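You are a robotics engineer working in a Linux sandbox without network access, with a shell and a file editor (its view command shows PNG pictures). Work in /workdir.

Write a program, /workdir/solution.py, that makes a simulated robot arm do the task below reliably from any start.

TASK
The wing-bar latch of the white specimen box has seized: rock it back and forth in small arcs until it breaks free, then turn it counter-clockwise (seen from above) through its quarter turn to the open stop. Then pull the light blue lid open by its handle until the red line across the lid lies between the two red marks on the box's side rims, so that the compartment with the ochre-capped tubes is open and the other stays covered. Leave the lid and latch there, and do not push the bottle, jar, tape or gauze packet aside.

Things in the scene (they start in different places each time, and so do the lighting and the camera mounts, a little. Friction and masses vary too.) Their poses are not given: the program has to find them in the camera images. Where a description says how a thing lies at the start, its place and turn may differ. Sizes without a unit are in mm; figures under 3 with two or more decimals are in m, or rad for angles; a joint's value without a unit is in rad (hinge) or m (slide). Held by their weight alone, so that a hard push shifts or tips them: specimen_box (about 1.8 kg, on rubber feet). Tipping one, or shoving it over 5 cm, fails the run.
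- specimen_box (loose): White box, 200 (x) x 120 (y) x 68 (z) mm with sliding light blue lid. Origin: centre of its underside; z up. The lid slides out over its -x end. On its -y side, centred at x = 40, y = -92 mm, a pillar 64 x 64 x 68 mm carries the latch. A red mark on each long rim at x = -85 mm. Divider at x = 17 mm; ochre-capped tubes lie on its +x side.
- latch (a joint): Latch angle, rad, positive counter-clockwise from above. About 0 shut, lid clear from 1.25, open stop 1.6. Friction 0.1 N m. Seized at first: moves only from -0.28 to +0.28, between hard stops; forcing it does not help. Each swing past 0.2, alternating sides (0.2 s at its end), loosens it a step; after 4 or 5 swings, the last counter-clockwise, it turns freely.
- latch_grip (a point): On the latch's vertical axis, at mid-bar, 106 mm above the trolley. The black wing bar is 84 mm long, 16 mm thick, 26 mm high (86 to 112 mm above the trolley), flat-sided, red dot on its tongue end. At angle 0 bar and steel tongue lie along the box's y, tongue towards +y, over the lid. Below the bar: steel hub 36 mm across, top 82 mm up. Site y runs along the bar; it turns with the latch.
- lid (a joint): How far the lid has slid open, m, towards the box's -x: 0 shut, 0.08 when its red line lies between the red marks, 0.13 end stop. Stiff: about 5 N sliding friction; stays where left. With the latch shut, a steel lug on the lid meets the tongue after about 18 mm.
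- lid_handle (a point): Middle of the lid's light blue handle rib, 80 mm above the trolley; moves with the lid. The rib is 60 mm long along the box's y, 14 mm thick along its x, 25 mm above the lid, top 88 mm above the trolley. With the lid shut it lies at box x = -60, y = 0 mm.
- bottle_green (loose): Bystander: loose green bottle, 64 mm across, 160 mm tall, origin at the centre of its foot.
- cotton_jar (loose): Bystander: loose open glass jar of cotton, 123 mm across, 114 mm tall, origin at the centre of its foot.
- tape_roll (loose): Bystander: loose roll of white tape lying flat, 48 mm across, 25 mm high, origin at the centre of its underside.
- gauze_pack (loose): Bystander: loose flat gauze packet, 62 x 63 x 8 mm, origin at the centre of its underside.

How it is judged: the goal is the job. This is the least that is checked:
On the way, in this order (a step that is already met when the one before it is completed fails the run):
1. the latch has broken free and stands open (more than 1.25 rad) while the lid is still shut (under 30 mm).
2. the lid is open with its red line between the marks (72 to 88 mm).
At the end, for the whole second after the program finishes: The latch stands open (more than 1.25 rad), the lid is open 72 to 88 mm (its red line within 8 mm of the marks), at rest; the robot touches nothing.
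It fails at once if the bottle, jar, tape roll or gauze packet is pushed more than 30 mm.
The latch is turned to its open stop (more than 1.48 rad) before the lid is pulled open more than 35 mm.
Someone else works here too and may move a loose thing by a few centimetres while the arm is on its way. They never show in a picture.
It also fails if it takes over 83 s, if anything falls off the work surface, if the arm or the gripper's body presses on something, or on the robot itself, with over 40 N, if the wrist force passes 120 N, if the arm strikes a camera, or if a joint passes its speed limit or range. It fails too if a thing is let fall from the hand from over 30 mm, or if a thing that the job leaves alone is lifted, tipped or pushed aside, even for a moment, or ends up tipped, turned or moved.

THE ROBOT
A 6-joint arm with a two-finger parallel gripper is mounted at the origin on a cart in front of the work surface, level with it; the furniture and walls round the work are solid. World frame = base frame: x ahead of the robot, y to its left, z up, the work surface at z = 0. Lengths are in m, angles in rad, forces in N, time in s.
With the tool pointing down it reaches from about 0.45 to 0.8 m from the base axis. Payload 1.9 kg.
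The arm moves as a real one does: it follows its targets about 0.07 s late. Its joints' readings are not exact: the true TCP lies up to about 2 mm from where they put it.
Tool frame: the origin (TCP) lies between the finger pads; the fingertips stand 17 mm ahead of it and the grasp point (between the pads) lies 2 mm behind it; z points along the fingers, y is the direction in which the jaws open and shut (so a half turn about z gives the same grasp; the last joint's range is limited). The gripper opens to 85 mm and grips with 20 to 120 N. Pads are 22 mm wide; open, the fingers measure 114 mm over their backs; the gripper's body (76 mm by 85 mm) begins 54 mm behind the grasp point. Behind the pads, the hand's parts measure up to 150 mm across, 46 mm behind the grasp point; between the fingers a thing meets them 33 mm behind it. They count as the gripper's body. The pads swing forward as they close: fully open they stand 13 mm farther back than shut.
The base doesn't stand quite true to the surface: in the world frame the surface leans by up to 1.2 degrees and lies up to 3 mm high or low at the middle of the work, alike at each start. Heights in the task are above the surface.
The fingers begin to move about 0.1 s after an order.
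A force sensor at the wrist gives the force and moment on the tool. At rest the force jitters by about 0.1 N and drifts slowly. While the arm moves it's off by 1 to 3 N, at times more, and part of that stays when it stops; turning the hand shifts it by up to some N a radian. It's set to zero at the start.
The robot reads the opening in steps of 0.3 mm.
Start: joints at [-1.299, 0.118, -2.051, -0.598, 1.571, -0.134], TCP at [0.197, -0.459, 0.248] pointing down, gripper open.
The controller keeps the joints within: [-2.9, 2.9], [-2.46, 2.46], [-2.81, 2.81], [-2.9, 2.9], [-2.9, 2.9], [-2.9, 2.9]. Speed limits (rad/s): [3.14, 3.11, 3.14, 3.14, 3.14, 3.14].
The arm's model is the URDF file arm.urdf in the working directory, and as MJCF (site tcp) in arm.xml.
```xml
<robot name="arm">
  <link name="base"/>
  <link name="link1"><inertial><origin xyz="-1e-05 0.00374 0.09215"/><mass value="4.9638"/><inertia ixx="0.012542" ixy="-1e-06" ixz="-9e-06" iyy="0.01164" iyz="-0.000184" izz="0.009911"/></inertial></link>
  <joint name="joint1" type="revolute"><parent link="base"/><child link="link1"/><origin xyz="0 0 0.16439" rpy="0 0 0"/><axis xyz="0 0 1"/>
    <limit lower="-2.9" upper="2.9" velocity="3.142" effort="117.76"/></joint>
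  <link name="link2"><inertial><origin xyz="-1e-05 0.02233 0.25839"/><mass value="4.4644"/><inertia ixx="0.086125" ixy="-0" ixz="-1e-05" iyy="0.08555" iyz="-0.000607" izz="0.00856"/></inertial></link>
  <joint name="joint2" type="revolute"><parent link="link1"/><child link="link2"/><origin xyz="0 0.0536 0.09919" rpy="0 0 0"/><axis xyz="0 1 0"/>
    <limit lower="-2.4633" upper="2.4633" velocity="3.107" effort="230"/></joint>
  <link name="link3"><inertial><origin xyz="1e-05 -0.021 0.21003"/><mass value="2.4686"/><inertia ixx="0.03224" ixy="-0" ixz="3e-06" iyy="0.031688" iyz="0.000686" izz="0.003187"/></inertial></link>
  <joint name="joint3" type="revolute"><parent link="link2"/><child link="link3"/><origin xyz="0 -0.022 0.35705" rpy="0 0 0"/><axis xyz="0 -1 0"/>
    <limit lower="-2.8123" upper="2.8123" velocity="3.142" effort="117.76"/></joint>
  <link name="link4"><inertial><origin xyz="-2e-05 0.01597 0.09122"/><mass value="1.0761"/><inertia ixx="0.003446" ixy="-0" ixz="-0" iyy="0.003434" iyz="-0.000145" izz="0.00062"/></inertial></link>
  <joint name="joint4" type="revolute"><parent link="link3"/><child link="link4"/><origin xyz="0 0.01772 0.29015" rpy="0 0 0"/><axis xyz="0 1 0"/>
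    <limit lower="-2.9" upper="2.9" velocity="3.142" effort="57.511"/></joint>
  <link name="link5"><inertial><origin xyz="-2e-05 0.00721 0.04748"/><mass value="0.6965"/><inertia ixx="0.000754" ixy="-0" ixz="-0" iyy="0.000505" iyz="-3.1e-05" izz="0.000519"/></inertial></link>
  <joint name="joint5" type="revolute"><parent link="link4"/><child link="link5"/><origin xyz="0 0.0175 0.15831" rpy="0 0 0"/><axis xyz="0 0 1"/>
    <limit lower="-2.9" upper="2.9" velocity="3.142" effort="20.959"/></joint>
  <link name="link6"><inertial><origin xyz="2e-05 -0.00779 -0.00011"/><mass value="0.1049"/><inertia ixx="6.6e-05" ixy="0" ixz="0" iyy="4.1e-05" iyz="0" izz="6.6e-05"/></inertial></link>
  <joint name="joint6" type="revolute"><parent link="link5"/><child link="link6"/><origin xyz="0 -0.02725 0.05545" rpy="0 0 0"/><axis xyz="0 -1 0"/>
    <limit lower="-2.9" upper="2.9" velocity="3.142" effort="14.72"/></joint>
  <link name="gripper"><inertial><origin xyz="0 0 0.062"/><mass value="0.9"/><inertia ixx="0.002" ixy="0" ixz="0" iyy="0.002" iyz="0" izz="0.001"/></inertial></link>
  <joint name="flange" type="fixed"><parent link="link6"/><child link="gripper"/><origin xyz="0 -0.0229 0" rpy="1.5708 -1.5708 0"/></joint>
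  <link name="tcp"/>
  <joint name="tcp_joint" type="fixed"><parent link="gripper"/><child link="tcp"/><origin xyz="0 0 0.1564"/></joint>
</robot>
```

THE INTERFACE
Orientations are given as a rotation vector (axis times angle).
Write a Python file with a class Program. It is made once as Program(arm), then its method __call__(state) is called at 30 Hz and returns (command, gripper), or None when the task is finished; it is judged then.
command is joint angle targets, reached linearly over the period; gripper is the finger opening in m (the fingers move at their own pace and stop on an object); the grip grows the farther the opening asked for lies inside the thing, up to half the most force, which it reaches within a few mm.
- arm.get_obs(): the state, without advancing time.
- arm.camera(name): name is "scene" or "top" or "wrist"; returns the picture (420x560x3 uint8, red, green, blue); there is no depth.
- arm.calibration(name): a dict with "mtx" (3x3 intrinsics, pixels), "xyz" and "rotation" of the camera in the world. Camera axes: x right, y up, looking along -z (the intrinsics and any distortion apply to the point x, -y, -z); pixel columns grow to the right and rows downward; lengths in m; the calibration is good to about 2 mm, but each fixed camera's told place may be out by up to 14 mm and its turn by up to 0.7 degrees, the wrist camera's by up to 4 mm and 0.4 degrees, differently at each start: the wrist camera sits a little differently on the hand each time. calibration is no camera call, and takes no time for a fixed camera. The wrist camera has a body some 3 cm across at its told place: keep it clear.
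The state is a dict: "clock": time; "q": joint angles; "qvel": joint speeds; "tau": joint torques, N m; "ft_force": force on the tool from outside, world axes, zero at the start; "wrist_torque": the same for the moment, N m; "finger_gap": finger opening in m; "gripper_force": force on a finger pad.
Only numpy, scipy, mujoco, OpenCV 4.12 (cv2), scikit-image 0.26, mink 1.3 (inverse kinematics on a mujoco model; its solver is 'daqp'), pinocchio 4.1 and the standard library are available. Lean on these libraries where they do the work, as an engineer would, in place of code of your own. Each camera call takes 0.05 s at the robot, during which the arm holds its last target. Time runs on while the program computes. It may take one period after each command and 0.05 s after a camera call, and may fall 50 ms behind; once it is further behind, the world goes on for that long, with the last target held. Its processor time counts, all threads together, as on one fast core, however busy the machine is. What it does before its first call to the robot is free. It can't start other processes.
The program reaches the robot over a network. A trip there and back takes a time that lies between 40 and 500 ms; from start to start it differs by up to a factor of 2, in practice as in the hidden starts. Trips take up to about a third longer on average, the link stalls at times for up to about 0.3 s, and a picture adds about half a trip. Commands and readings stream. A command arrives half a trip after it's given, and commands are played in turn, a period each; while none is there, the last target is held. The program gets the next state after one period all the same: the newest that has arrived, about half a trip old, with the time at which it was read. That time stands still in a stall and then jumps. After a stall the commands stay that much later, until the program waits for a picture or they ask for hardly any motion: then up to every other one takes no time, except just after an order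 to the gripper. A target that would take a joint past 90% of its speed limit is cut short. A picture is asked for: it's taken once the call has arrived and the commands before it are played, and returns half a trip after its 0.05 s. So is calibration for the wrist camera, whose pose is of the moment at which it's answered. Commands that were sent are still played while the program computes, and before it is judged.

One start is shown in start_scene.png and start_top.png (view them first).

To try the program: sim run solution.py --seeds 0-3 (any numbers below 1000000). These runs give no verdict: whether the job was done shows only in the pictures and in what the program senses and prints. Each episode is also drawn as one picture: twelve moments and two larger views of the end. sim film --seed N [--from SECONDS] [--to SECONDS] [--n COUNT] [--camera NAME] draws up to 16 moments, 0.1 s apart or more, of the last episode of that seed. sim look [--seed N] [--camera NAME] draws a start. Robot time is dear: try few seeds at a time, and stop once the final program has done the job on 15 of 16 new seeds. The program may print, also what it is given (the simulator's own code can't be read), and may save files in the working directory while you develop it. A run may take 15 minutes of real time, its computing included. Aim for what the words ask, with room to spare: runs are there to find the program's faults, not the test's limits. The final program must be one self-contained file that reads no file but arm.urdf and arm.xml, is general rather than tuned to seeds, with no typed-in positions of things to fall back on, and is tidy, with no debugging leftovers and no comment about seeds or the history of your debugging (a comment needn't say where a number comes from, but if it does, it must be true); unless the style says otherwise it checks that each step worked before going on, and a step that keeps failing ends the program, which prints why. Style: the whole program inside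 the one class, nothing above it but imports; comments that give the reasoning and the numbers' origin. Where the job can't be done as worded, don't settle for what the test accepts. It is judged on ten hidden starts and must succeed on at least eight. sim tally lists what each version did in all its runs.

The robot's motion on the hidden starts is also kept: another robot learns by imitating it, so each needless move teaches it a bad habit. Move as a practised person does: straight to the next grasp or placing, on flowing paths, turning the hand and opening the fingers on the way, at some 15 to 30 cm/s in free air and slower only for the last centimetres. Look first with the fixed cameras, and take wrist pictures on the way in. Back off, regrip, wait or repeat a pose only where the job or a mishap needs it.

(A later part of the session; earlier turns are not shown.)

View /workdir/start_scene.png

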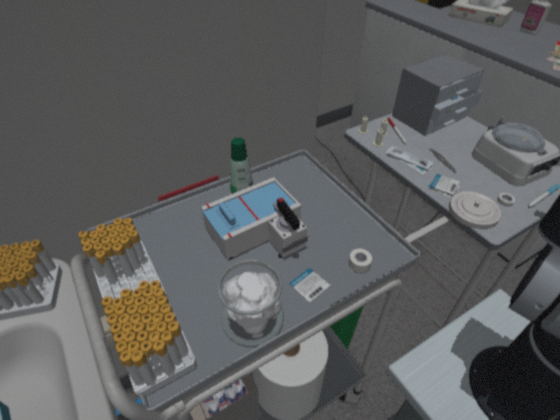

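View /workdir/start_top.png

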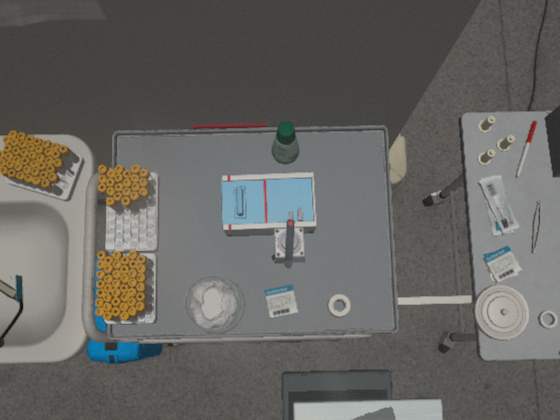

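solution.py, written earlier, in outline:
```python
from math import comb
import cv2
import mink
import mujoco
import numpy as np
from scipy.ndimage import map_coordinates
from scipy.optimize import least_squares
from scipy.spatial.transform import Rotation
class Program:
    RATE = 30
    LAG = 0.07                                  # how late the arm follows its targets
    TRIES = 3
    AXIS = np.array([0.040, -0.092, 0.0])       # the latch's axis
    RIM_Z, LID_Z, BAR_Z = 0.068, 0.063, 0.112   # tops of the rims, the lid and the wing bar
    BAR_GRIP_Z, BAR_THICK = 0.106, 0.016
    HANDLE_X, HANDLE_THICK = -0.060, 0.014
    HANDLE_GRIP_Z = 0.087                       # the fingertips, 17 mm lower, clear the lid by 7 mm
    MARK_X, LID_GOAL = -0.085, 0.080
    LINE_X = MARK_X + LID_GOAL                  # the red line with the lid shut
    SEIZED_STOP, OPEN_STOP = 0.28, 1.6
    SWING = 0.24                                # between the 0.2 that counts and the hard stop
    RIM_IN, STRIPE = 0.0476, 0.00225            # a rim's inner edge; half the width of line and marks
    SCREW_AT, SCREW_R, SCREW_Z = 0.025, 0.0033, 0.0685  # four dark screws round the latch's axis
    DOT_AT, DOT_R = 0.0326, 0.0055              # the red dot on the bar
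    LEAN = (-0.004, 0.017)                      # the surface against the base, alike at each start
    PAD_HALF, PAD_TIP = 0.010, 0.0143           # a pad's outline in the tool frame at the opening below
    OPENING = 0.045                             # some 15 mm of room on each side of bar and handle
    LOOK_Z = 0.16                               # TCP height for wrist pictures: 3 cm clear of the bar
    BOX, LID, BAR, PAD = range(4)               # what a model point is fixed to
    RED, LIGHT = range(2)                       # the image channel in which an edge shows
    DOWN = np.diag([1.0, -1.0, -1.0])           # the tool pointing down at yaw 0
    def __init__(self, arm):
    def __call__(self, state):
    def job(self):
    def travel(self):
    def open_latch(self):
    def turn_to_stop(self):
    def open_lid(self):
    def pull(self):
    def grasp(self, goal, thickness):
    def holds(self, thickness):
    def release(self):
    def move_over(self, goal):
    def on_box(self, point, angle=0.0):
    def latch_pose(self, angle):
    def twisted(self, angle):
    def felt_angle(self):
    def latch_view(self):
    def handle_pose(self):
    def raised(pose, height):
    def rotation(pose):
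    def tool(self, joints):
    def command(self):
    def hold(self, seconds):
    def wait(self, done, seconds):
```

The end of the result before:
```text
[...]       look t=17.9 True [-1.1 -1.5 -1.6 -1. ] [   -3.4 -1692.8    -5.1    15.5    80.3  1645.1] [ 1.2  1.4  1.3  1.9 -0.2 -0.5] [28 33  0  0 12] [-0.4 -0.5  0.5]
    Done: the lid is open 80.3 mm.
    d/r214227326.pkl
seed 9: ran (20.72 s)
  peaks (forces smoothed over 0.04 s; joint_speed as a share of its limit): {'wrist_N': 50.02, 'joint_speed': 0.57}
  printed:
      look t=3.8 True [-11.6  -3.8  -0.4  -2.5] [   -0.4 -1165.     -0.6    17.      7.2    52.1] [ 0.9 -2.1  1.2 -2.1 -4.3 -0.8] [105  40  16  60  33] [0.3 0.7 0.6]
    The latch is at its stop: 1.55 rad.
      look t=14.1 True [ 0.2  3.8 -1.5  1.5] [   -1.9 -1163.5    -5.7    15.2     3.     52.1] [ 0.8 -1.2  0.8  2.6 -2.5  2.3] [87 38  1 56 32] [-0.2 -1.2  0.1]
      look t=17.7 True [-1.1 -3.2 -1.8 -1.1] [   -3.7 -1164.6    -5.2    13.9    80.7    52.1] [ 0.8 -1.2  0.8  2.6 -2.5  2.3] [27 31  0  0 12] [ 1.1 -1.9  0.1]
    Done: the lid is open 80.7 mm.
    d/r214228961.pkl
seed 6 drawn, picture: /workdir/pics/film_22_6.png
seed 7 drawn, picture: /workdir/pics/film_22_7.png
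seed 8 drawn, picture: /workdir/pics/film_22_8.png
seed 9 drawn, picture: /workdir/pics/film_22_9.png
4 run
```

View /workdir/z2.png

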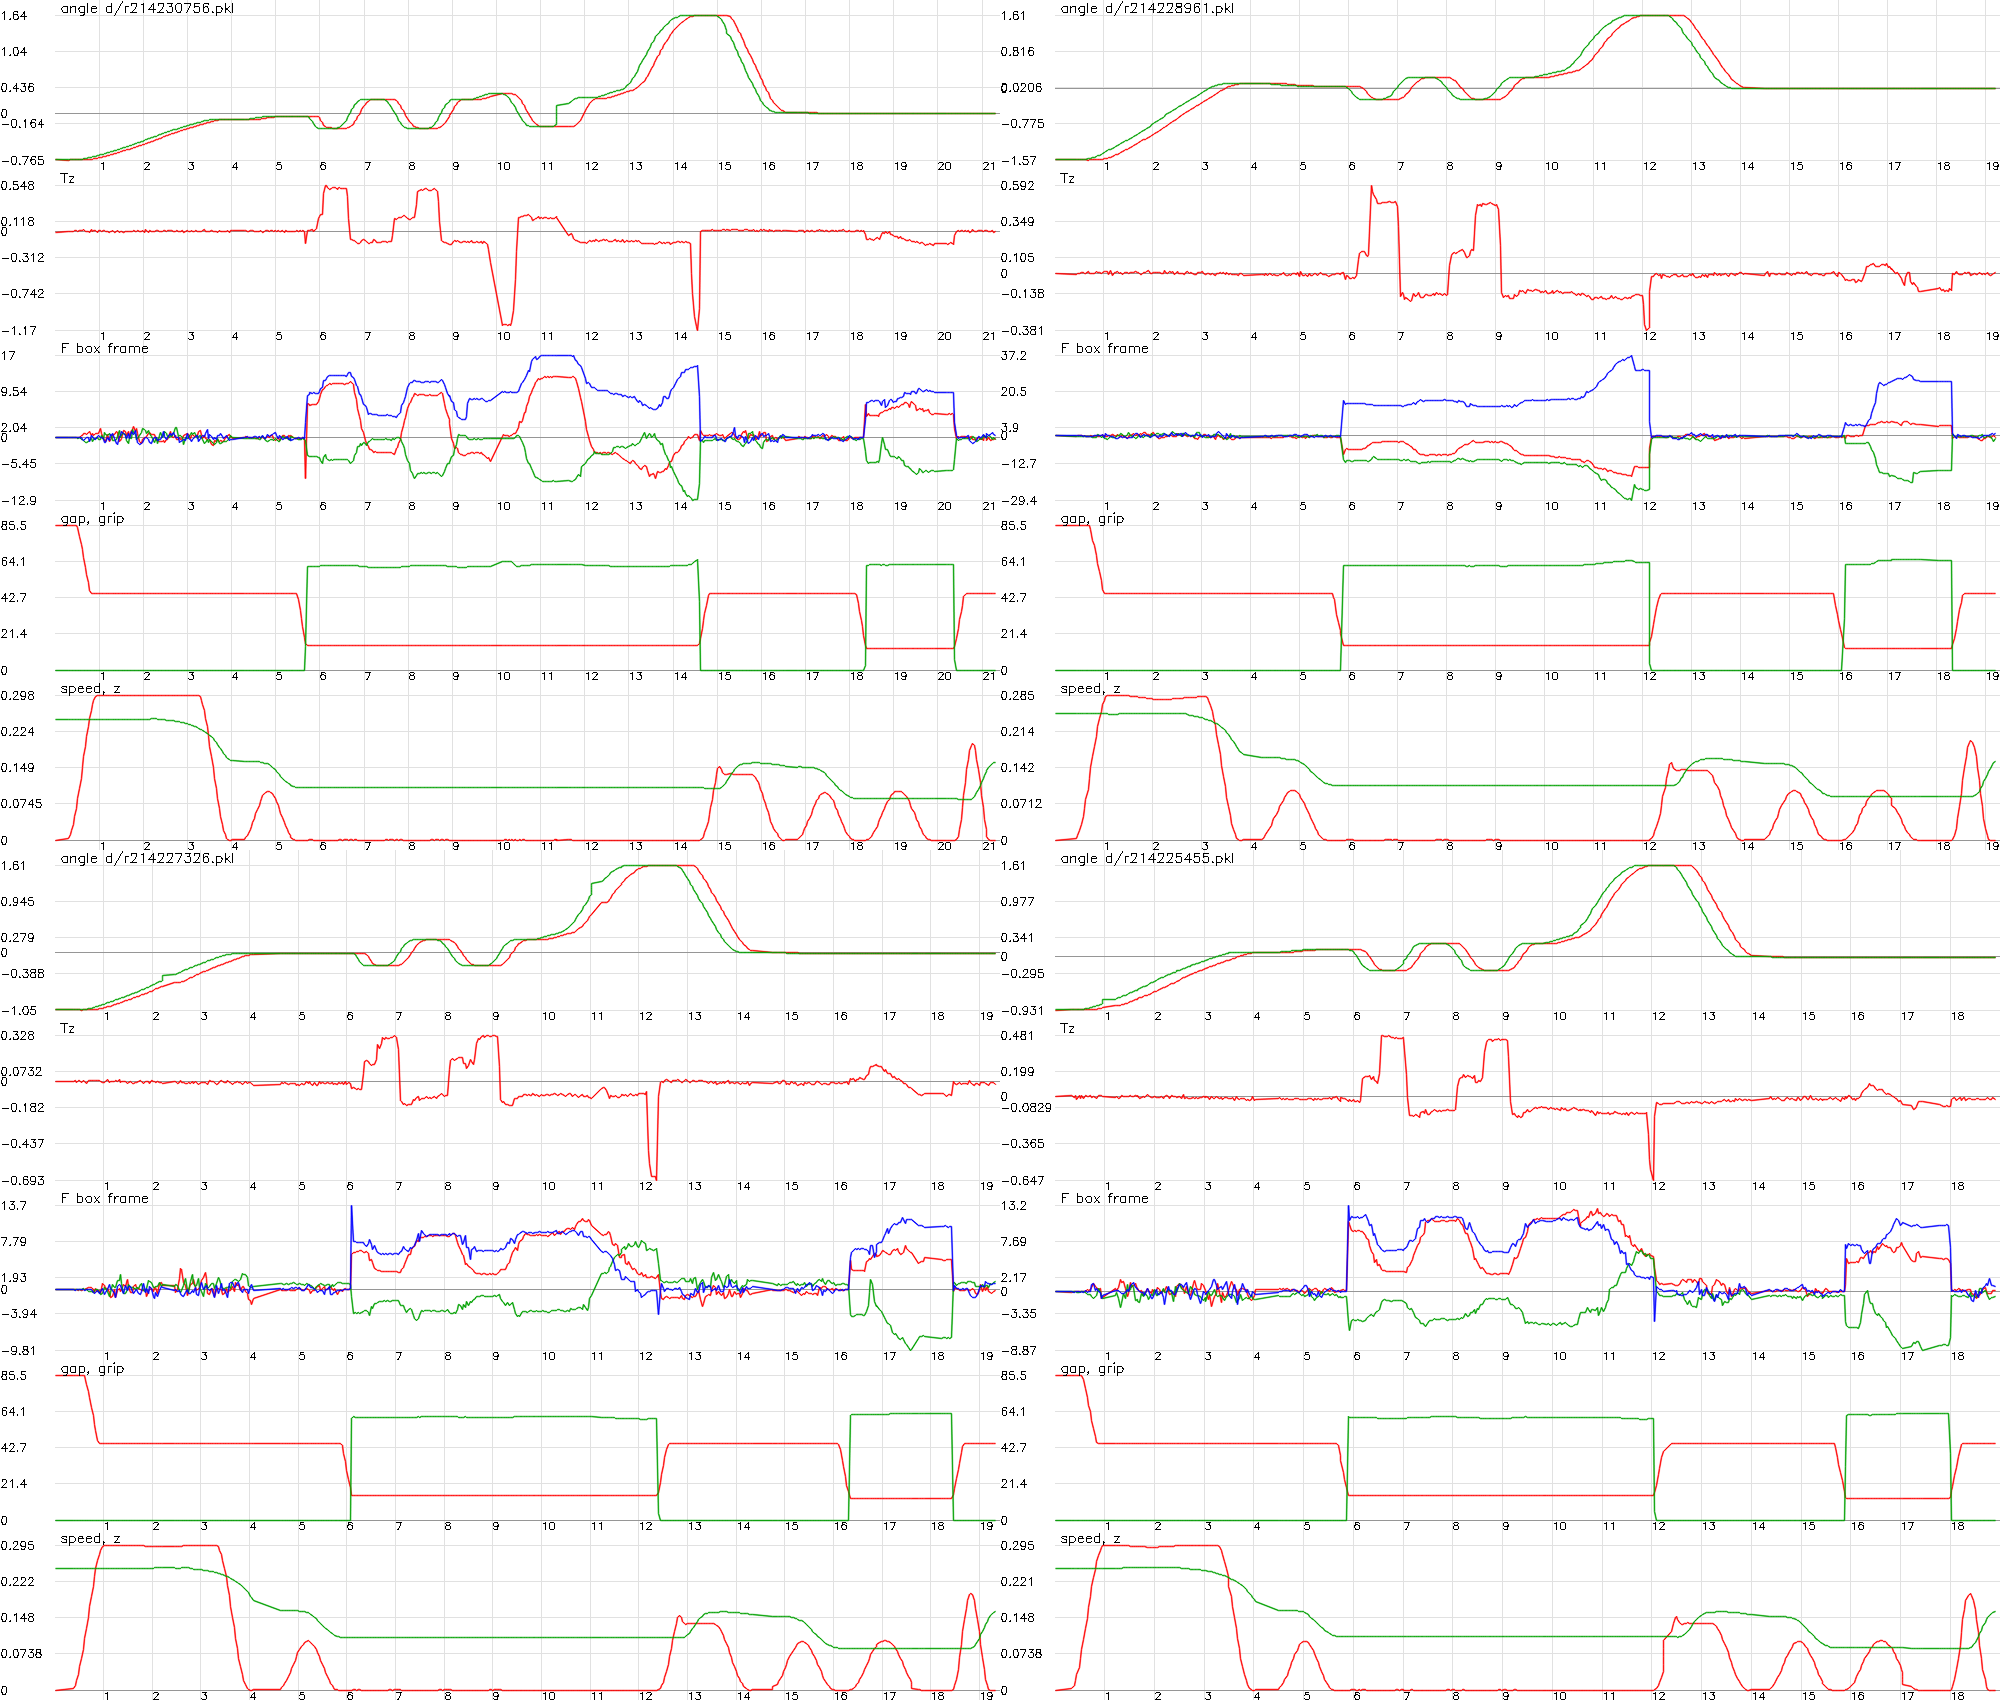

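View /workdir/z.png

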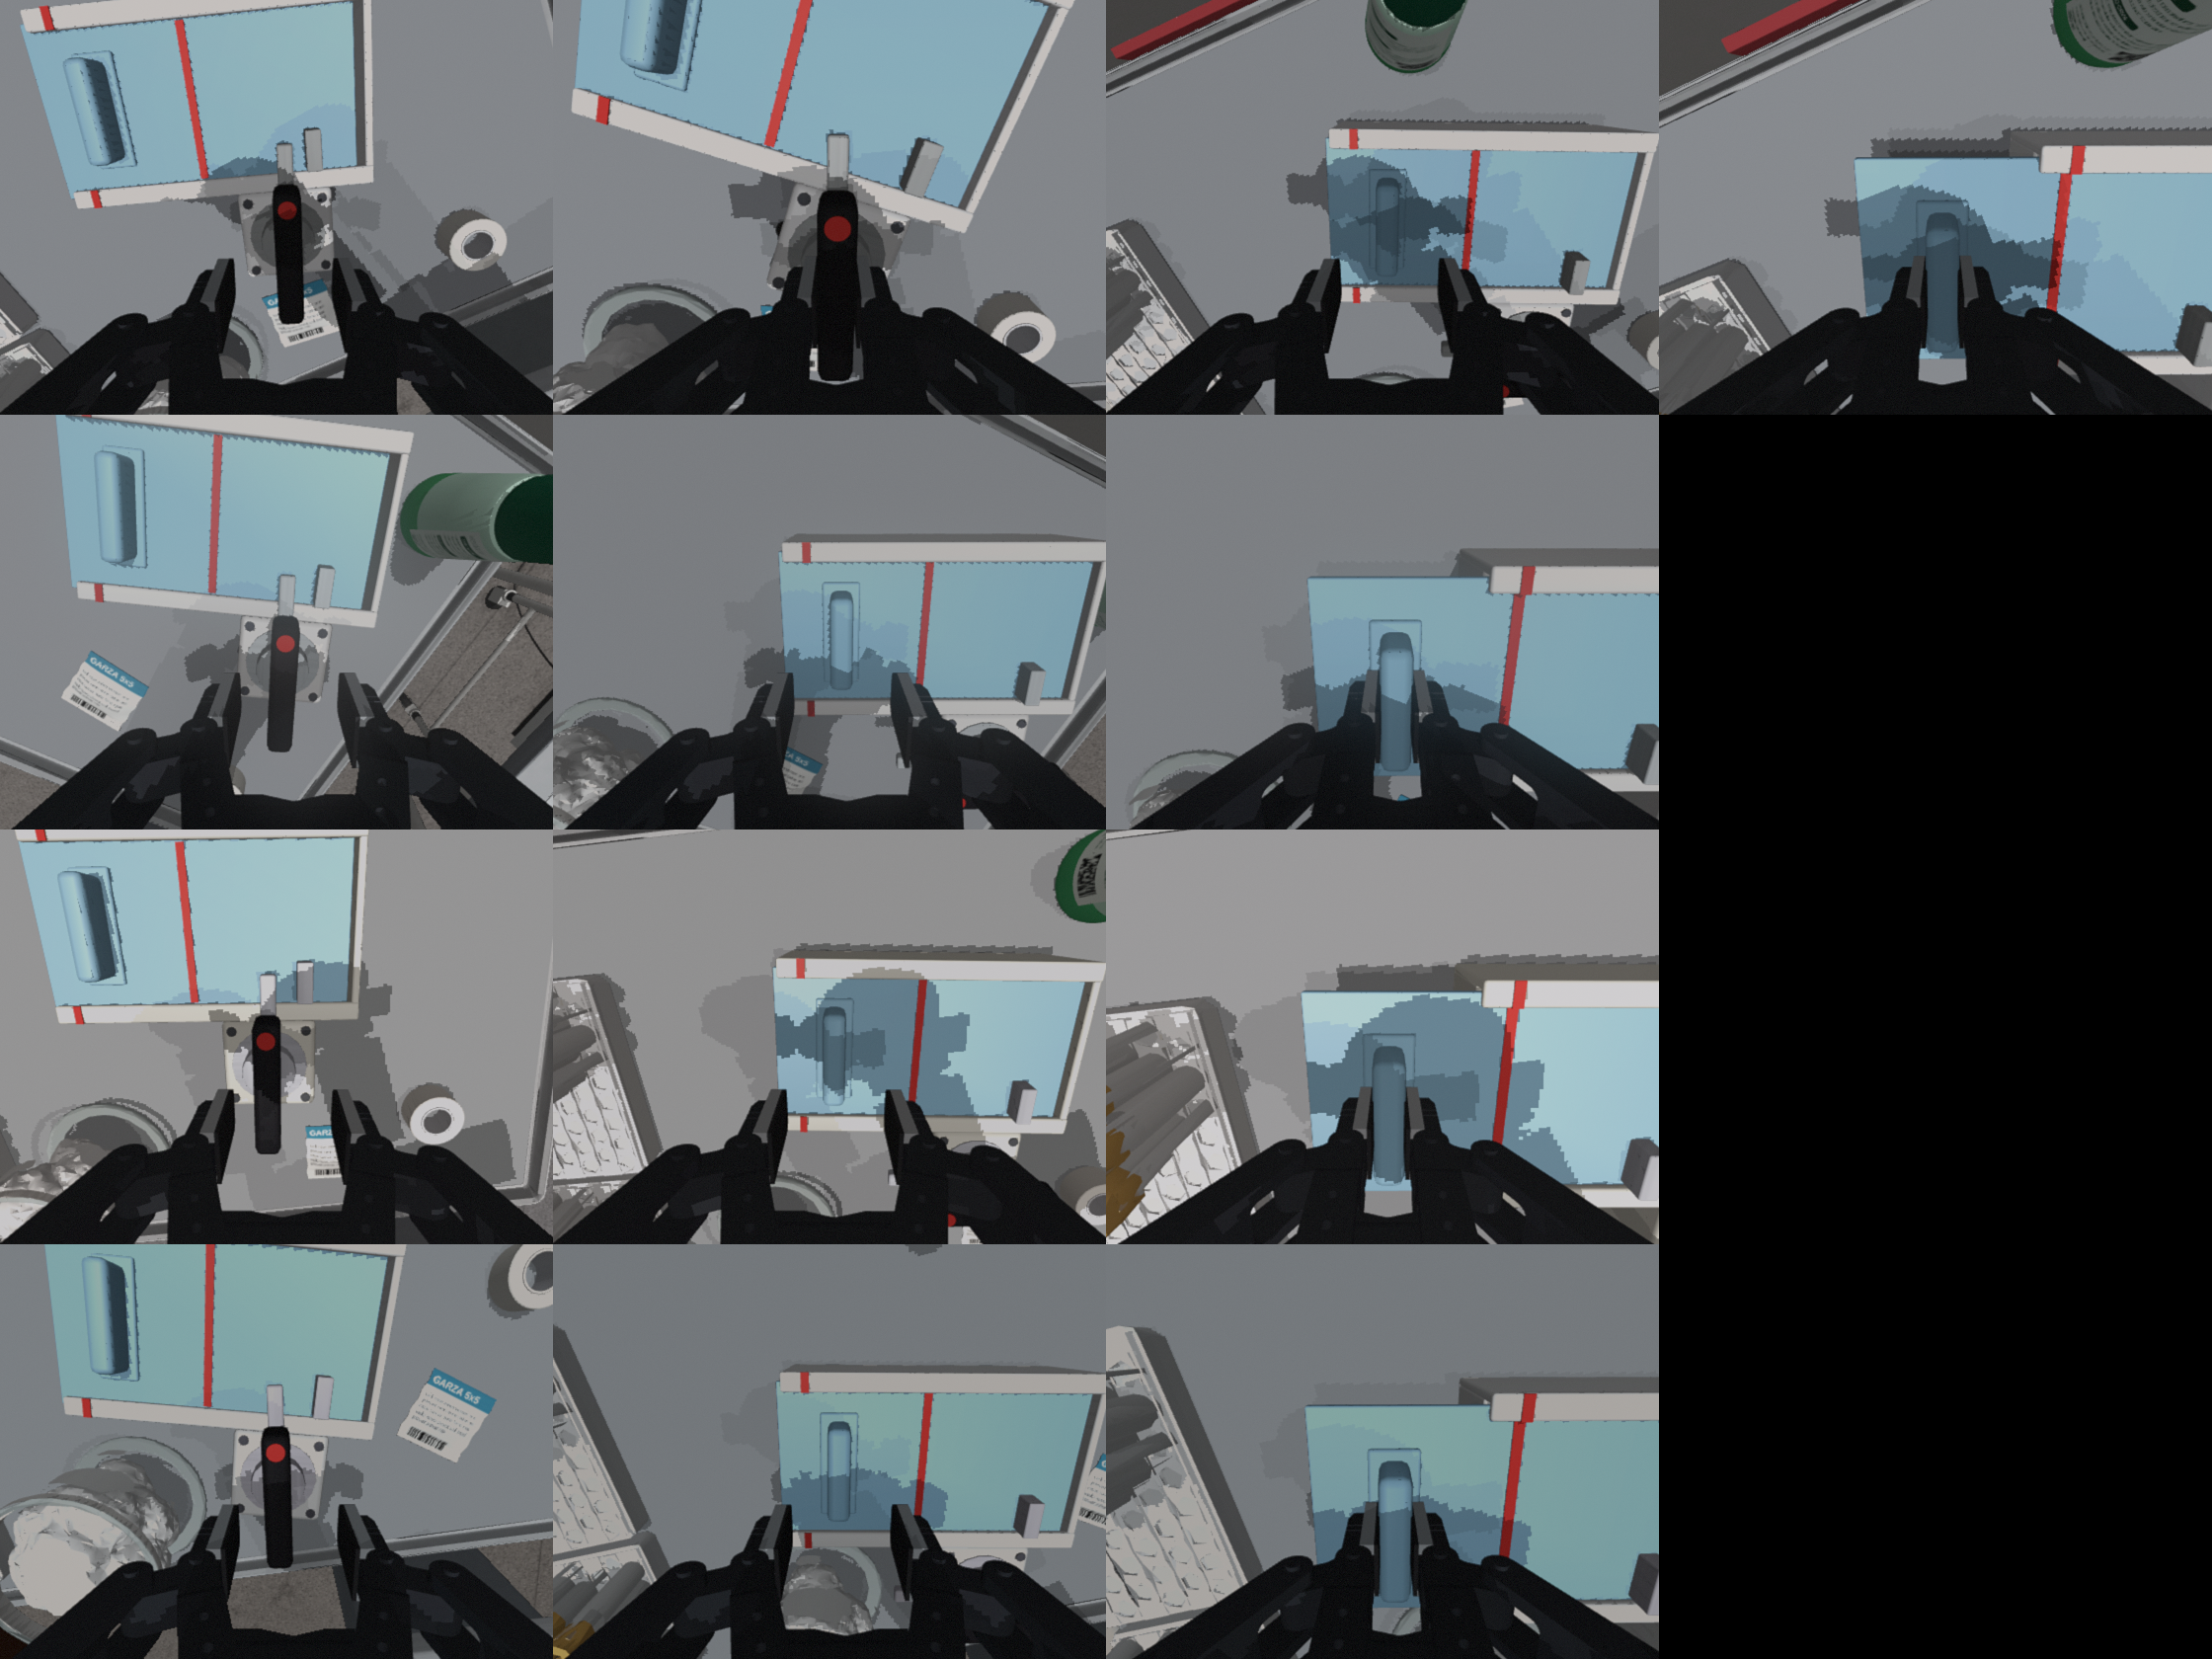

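```bash
cd /workdir; cat > t3.py <<'E'
import pickle,glob,numpy as np,os
from solution import *
np.set_printoptions(precision=1,suppress=True,linewidth=190)
class A:
    def camera(s,n):return s.x['im']
for f in sorted(glob.glob('d/r*.pkl'))[2:]:
    r=pickle.load(open(f,'rb'));L=r['log'];a=A();p=Program(a);p.mount=r['mount'];print(f)
    t=np.array([l['clock'] for l in L])
    for x in r['pics'][1:]:
        if x['holding']:continue
        i=np.searchsorted(t,x['st']['clock'])-1;h=L[i]['hand'];Rc=p.rotation(h)@p.DOWN
        def err(q):
            P,Rm=p.tool(q);return np.r_[P-h[:3],Rotation.from_matrix(Rm@Rc.T).as_rotvec()]*1e3
        print('  pic %.2f'%x['st']['clock'],err(x['st']['q']),x['st']['qvel']*1e3)
        for k in range(i+1,i+7):print('      %.2f'%t[k],err(L[k]['q']))
        a.x=x;p.box=x['old'];p.mount_error=x['me'];p.commanded.update(x['st']['q']);p.look(False);print('  ->',p.box*1e3,p.mount_error*1e3)
E
python3 t3.py
```

```text
d/r214225455.pkl
  pic 4.46 [ 0.9 -0.6  0.5 -0.8 -1.1 -1.2] [ 0.3 -1.1 -4.6 -5.2  3.   2.5]
      4.49 [ 0.8 -0.6  0.4 -0.7 -1.  -1.3]
      4.52 [ 0.7 -0.6  0.4 -0.6 -0.9 -1.2]
      4.56 [ 0.6 -0.5  0.3 -0.5 -0.7 -0.9]
      4.59 [ 0.5 -0.4  0.2 -0.5 -0.5 -0.7]
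      4.62 [ 0.4 -0.3  0.2 -0.4 -0.5 -0.6]
      4.67 [ 0.3 -0.2  0.1 -0.3 -0.3 -0.4]
  -> [  508.2   205.      1.  -1806.1     2.3    16.4     5.1   124.6] [ 0.3 -2.8  3.1 -9.1  0.4 -2. ]
  pic 14.32 [-0.6 -0.5  0.2 -0.4  1.   0.6] [-0.2  5.5 10.2  2.3  2.2  3.1]
      14.37 [-0.5 -0.4  0.2 -0.4  0.9  0.6]
      14.39 [-0.5 -0.4  0.2 -0.4  0.8  0.5]
      14.43 [-0.4 -0.3  0.1 -0.4  0.8  0.5]
      14.47 [-0.4 -0.3  0.1 -0.4  0.9  0.4]
      14.49 [-0.4 -0.2  0.  -0.4  0.9  0.4]
      14.53 [-0.4 -0.2 -0.  -0.4  1.   0.3]
  -> [  508.    206.1    -0.8 -1812.4    -4.3    17.3     3.5   124.3] [ 0.3 -1.4  3.  -2.1  0.8  3.5]
d/r214227326.pkl
  pic 4.53 [ 0.7 -0.8  0.5 -0.7 -0.9 -1.3] [ 5.3 -2.  -3.9 -8.4  4.3 -3.3]
      4.62 [ 0.4 -0.4  0.4 -0.5 -0.7 -0.7]
      4.66 [ 0.3 -0.4  0.4 -0.4 -0.6 -0.5]
      4.70 [ 0.3 -0.3  0.3 -0.3 -0.5 -0.4]
      4.72 [ 0.2 -0.2  0.3 -0.3 -0.5 -0.3]
      4.75 [ 0.2 -0.2  0.3 -0.3 -0.5 -0.2]
      4.79 [ 0.2 -0.1  0.3 -0.2 -0.5 -0.2]
  -> [  592.3   206.     -0.3 -1683.1    -0.2    15.5     4.     -7.3] [ 1.4  0.3  1.3 -4.9 -1.8 -2.8]
  pic 14.65 [-0.3 -0.5  0.4 -0.   0.3  0.6] [4.1 5.  5.  1.6 0.6 4.9]
      14.74 [-0.2 -0.3  0.4  0.   0.1  0.5]
      14.75 [-0.2 -0.3  0.4  0.   0.   0.5]
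      14.75 [-0.2 -0.3  0.4  0.   0.   0.5]
      14.84 [-0.2 -0.2  0.2 -0.   0.2  0.4]
      14.87 [-0.2 -0.2  0.1 -0.   0.2  0.4]
      14.91 [-0.2 -0.1  0.1 -0.1  0.3  0.3]
  -> [  592.1   207.2    -1.4 -1691.3    -4.7    16.8     3.6  1645.4] [ 1.2  1.4  1.3  1.9 -0.1 -0.5]
d/r214228961.pkl
  pic 4.19 [ 0.3  0.7  0.6 -0.7 -1.1  1.2] [-0.4  0.9  0.2 -0.5 -1.8 -1.6]
      4.22 [ 0.3  0.7  0.6 -0.7 -1.1  1.2]
      4.26 [ 0.3  0.7  0.6 -0.7 -1.1  1.3]
      4.28 [ 0.2  0.7  0.5 -0.7 -1.   1.3]
      4.30 [ 0.2  0.7  0.5 -0.7 -0.9  1.3]
      4.35 [ 0.1  0.7  0.3 -0.7 -0.5  1.4]
      4.38 [-0.   0.7  0.3 -0.7 -0.4  1.4]
  -> [  611.2   121.7     0.2 -1164.     -1.     16.7     7.2    52.8] [ 1.  -2.1  1.2 -1.8 -4.7 -0.6]
  pic 14.45 [-0.2 -1.2  0.1 -1.1  1.1 -0.7] [11.   5.2  4.9 -0.3  5.6  6.9]
      14.48 [-0.2 -1.   0.1 -1.   1.1 -0.5]
      14.52 [-0.2 -0.8  0.  -0.9  1.2 -0.4]
      14.56 [-0.3 -0.6 -0.1 -0.8  1.3 -0.2]
      14.59 [-0.3 -0.5 -0.1 -0.7  1.4 -0.1]
      14.61 [-0.3 -0.5 -0.2 -0.7  1.5 -0. ]
      14.66 [-0.4 -0.3 -0.2 -0.7  1.6  0.1]
  -> [  610.7   123.4    -1.7 -1164.4    -5.9    15.3     3.1    52.1] [ 0.8 -1.2  0.8  2.9 -2.3  2.4]
d/r214230756.pkl
  pic 4.25 [ 0.1  0.7  0.6 -0.3 -1.2  1.5] [-0.6  1.7 -2.  -2.4  1.4  2. ]
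      4.29 [ 0.1  0.7  0.6 -0.2 -1.2  1.5]
      4.32 [ 0.1  0.7  0.6 -0.1 -1.3  1.5]
      4.36 [ 0.1  0.7  0.6 -0.1 -1.3  1.5]
      4.38 [ 0.1  0.7  0.6 -0.  -1.3  1.5]
      4.42 [ 0.1  0.7  0.6  0.  -1.3  1.5]
      4.45 [ 0.1  0.7  0.6  0.1 -1.3  1.5]
  -> [  575.    181.5     0.  -1969.3     0.2    15.8     6.8   -44.2] [ 0.1 -0.1  0.9 -7.8  3.   1.1]
  pic 16.79 [-0.4 -1.4 -0.1 -1.7  1.2 -0.5] [10.3  5.7 10.3  1.5  2.   5.4]
      16.82 [-0.3 -1.2  0.  -1.6  1.1 -0.3]
      16.85 [-0.3 -1.   0.1 -1.6  0.9 -0.1]
      16.89 [-0.2 -0.8  0.1 -1.5  0.8  0. ]
      16.93 [-0.2 -0.7  0.  -1.6  0.8  0.1]
      16.95 [-0.3 -0.7 -0.  -1.6  0.8  0.1]
      16.98 [-0.3 -0.6 -0.1 -1.6  0.9  0.1]
  -> [  574.2   182.5    -1.3 -1965.9    -4.2    17.1     3.4   304.8] [ 0.3  1.3  1.1 -0.6  1.1  5.8]
```

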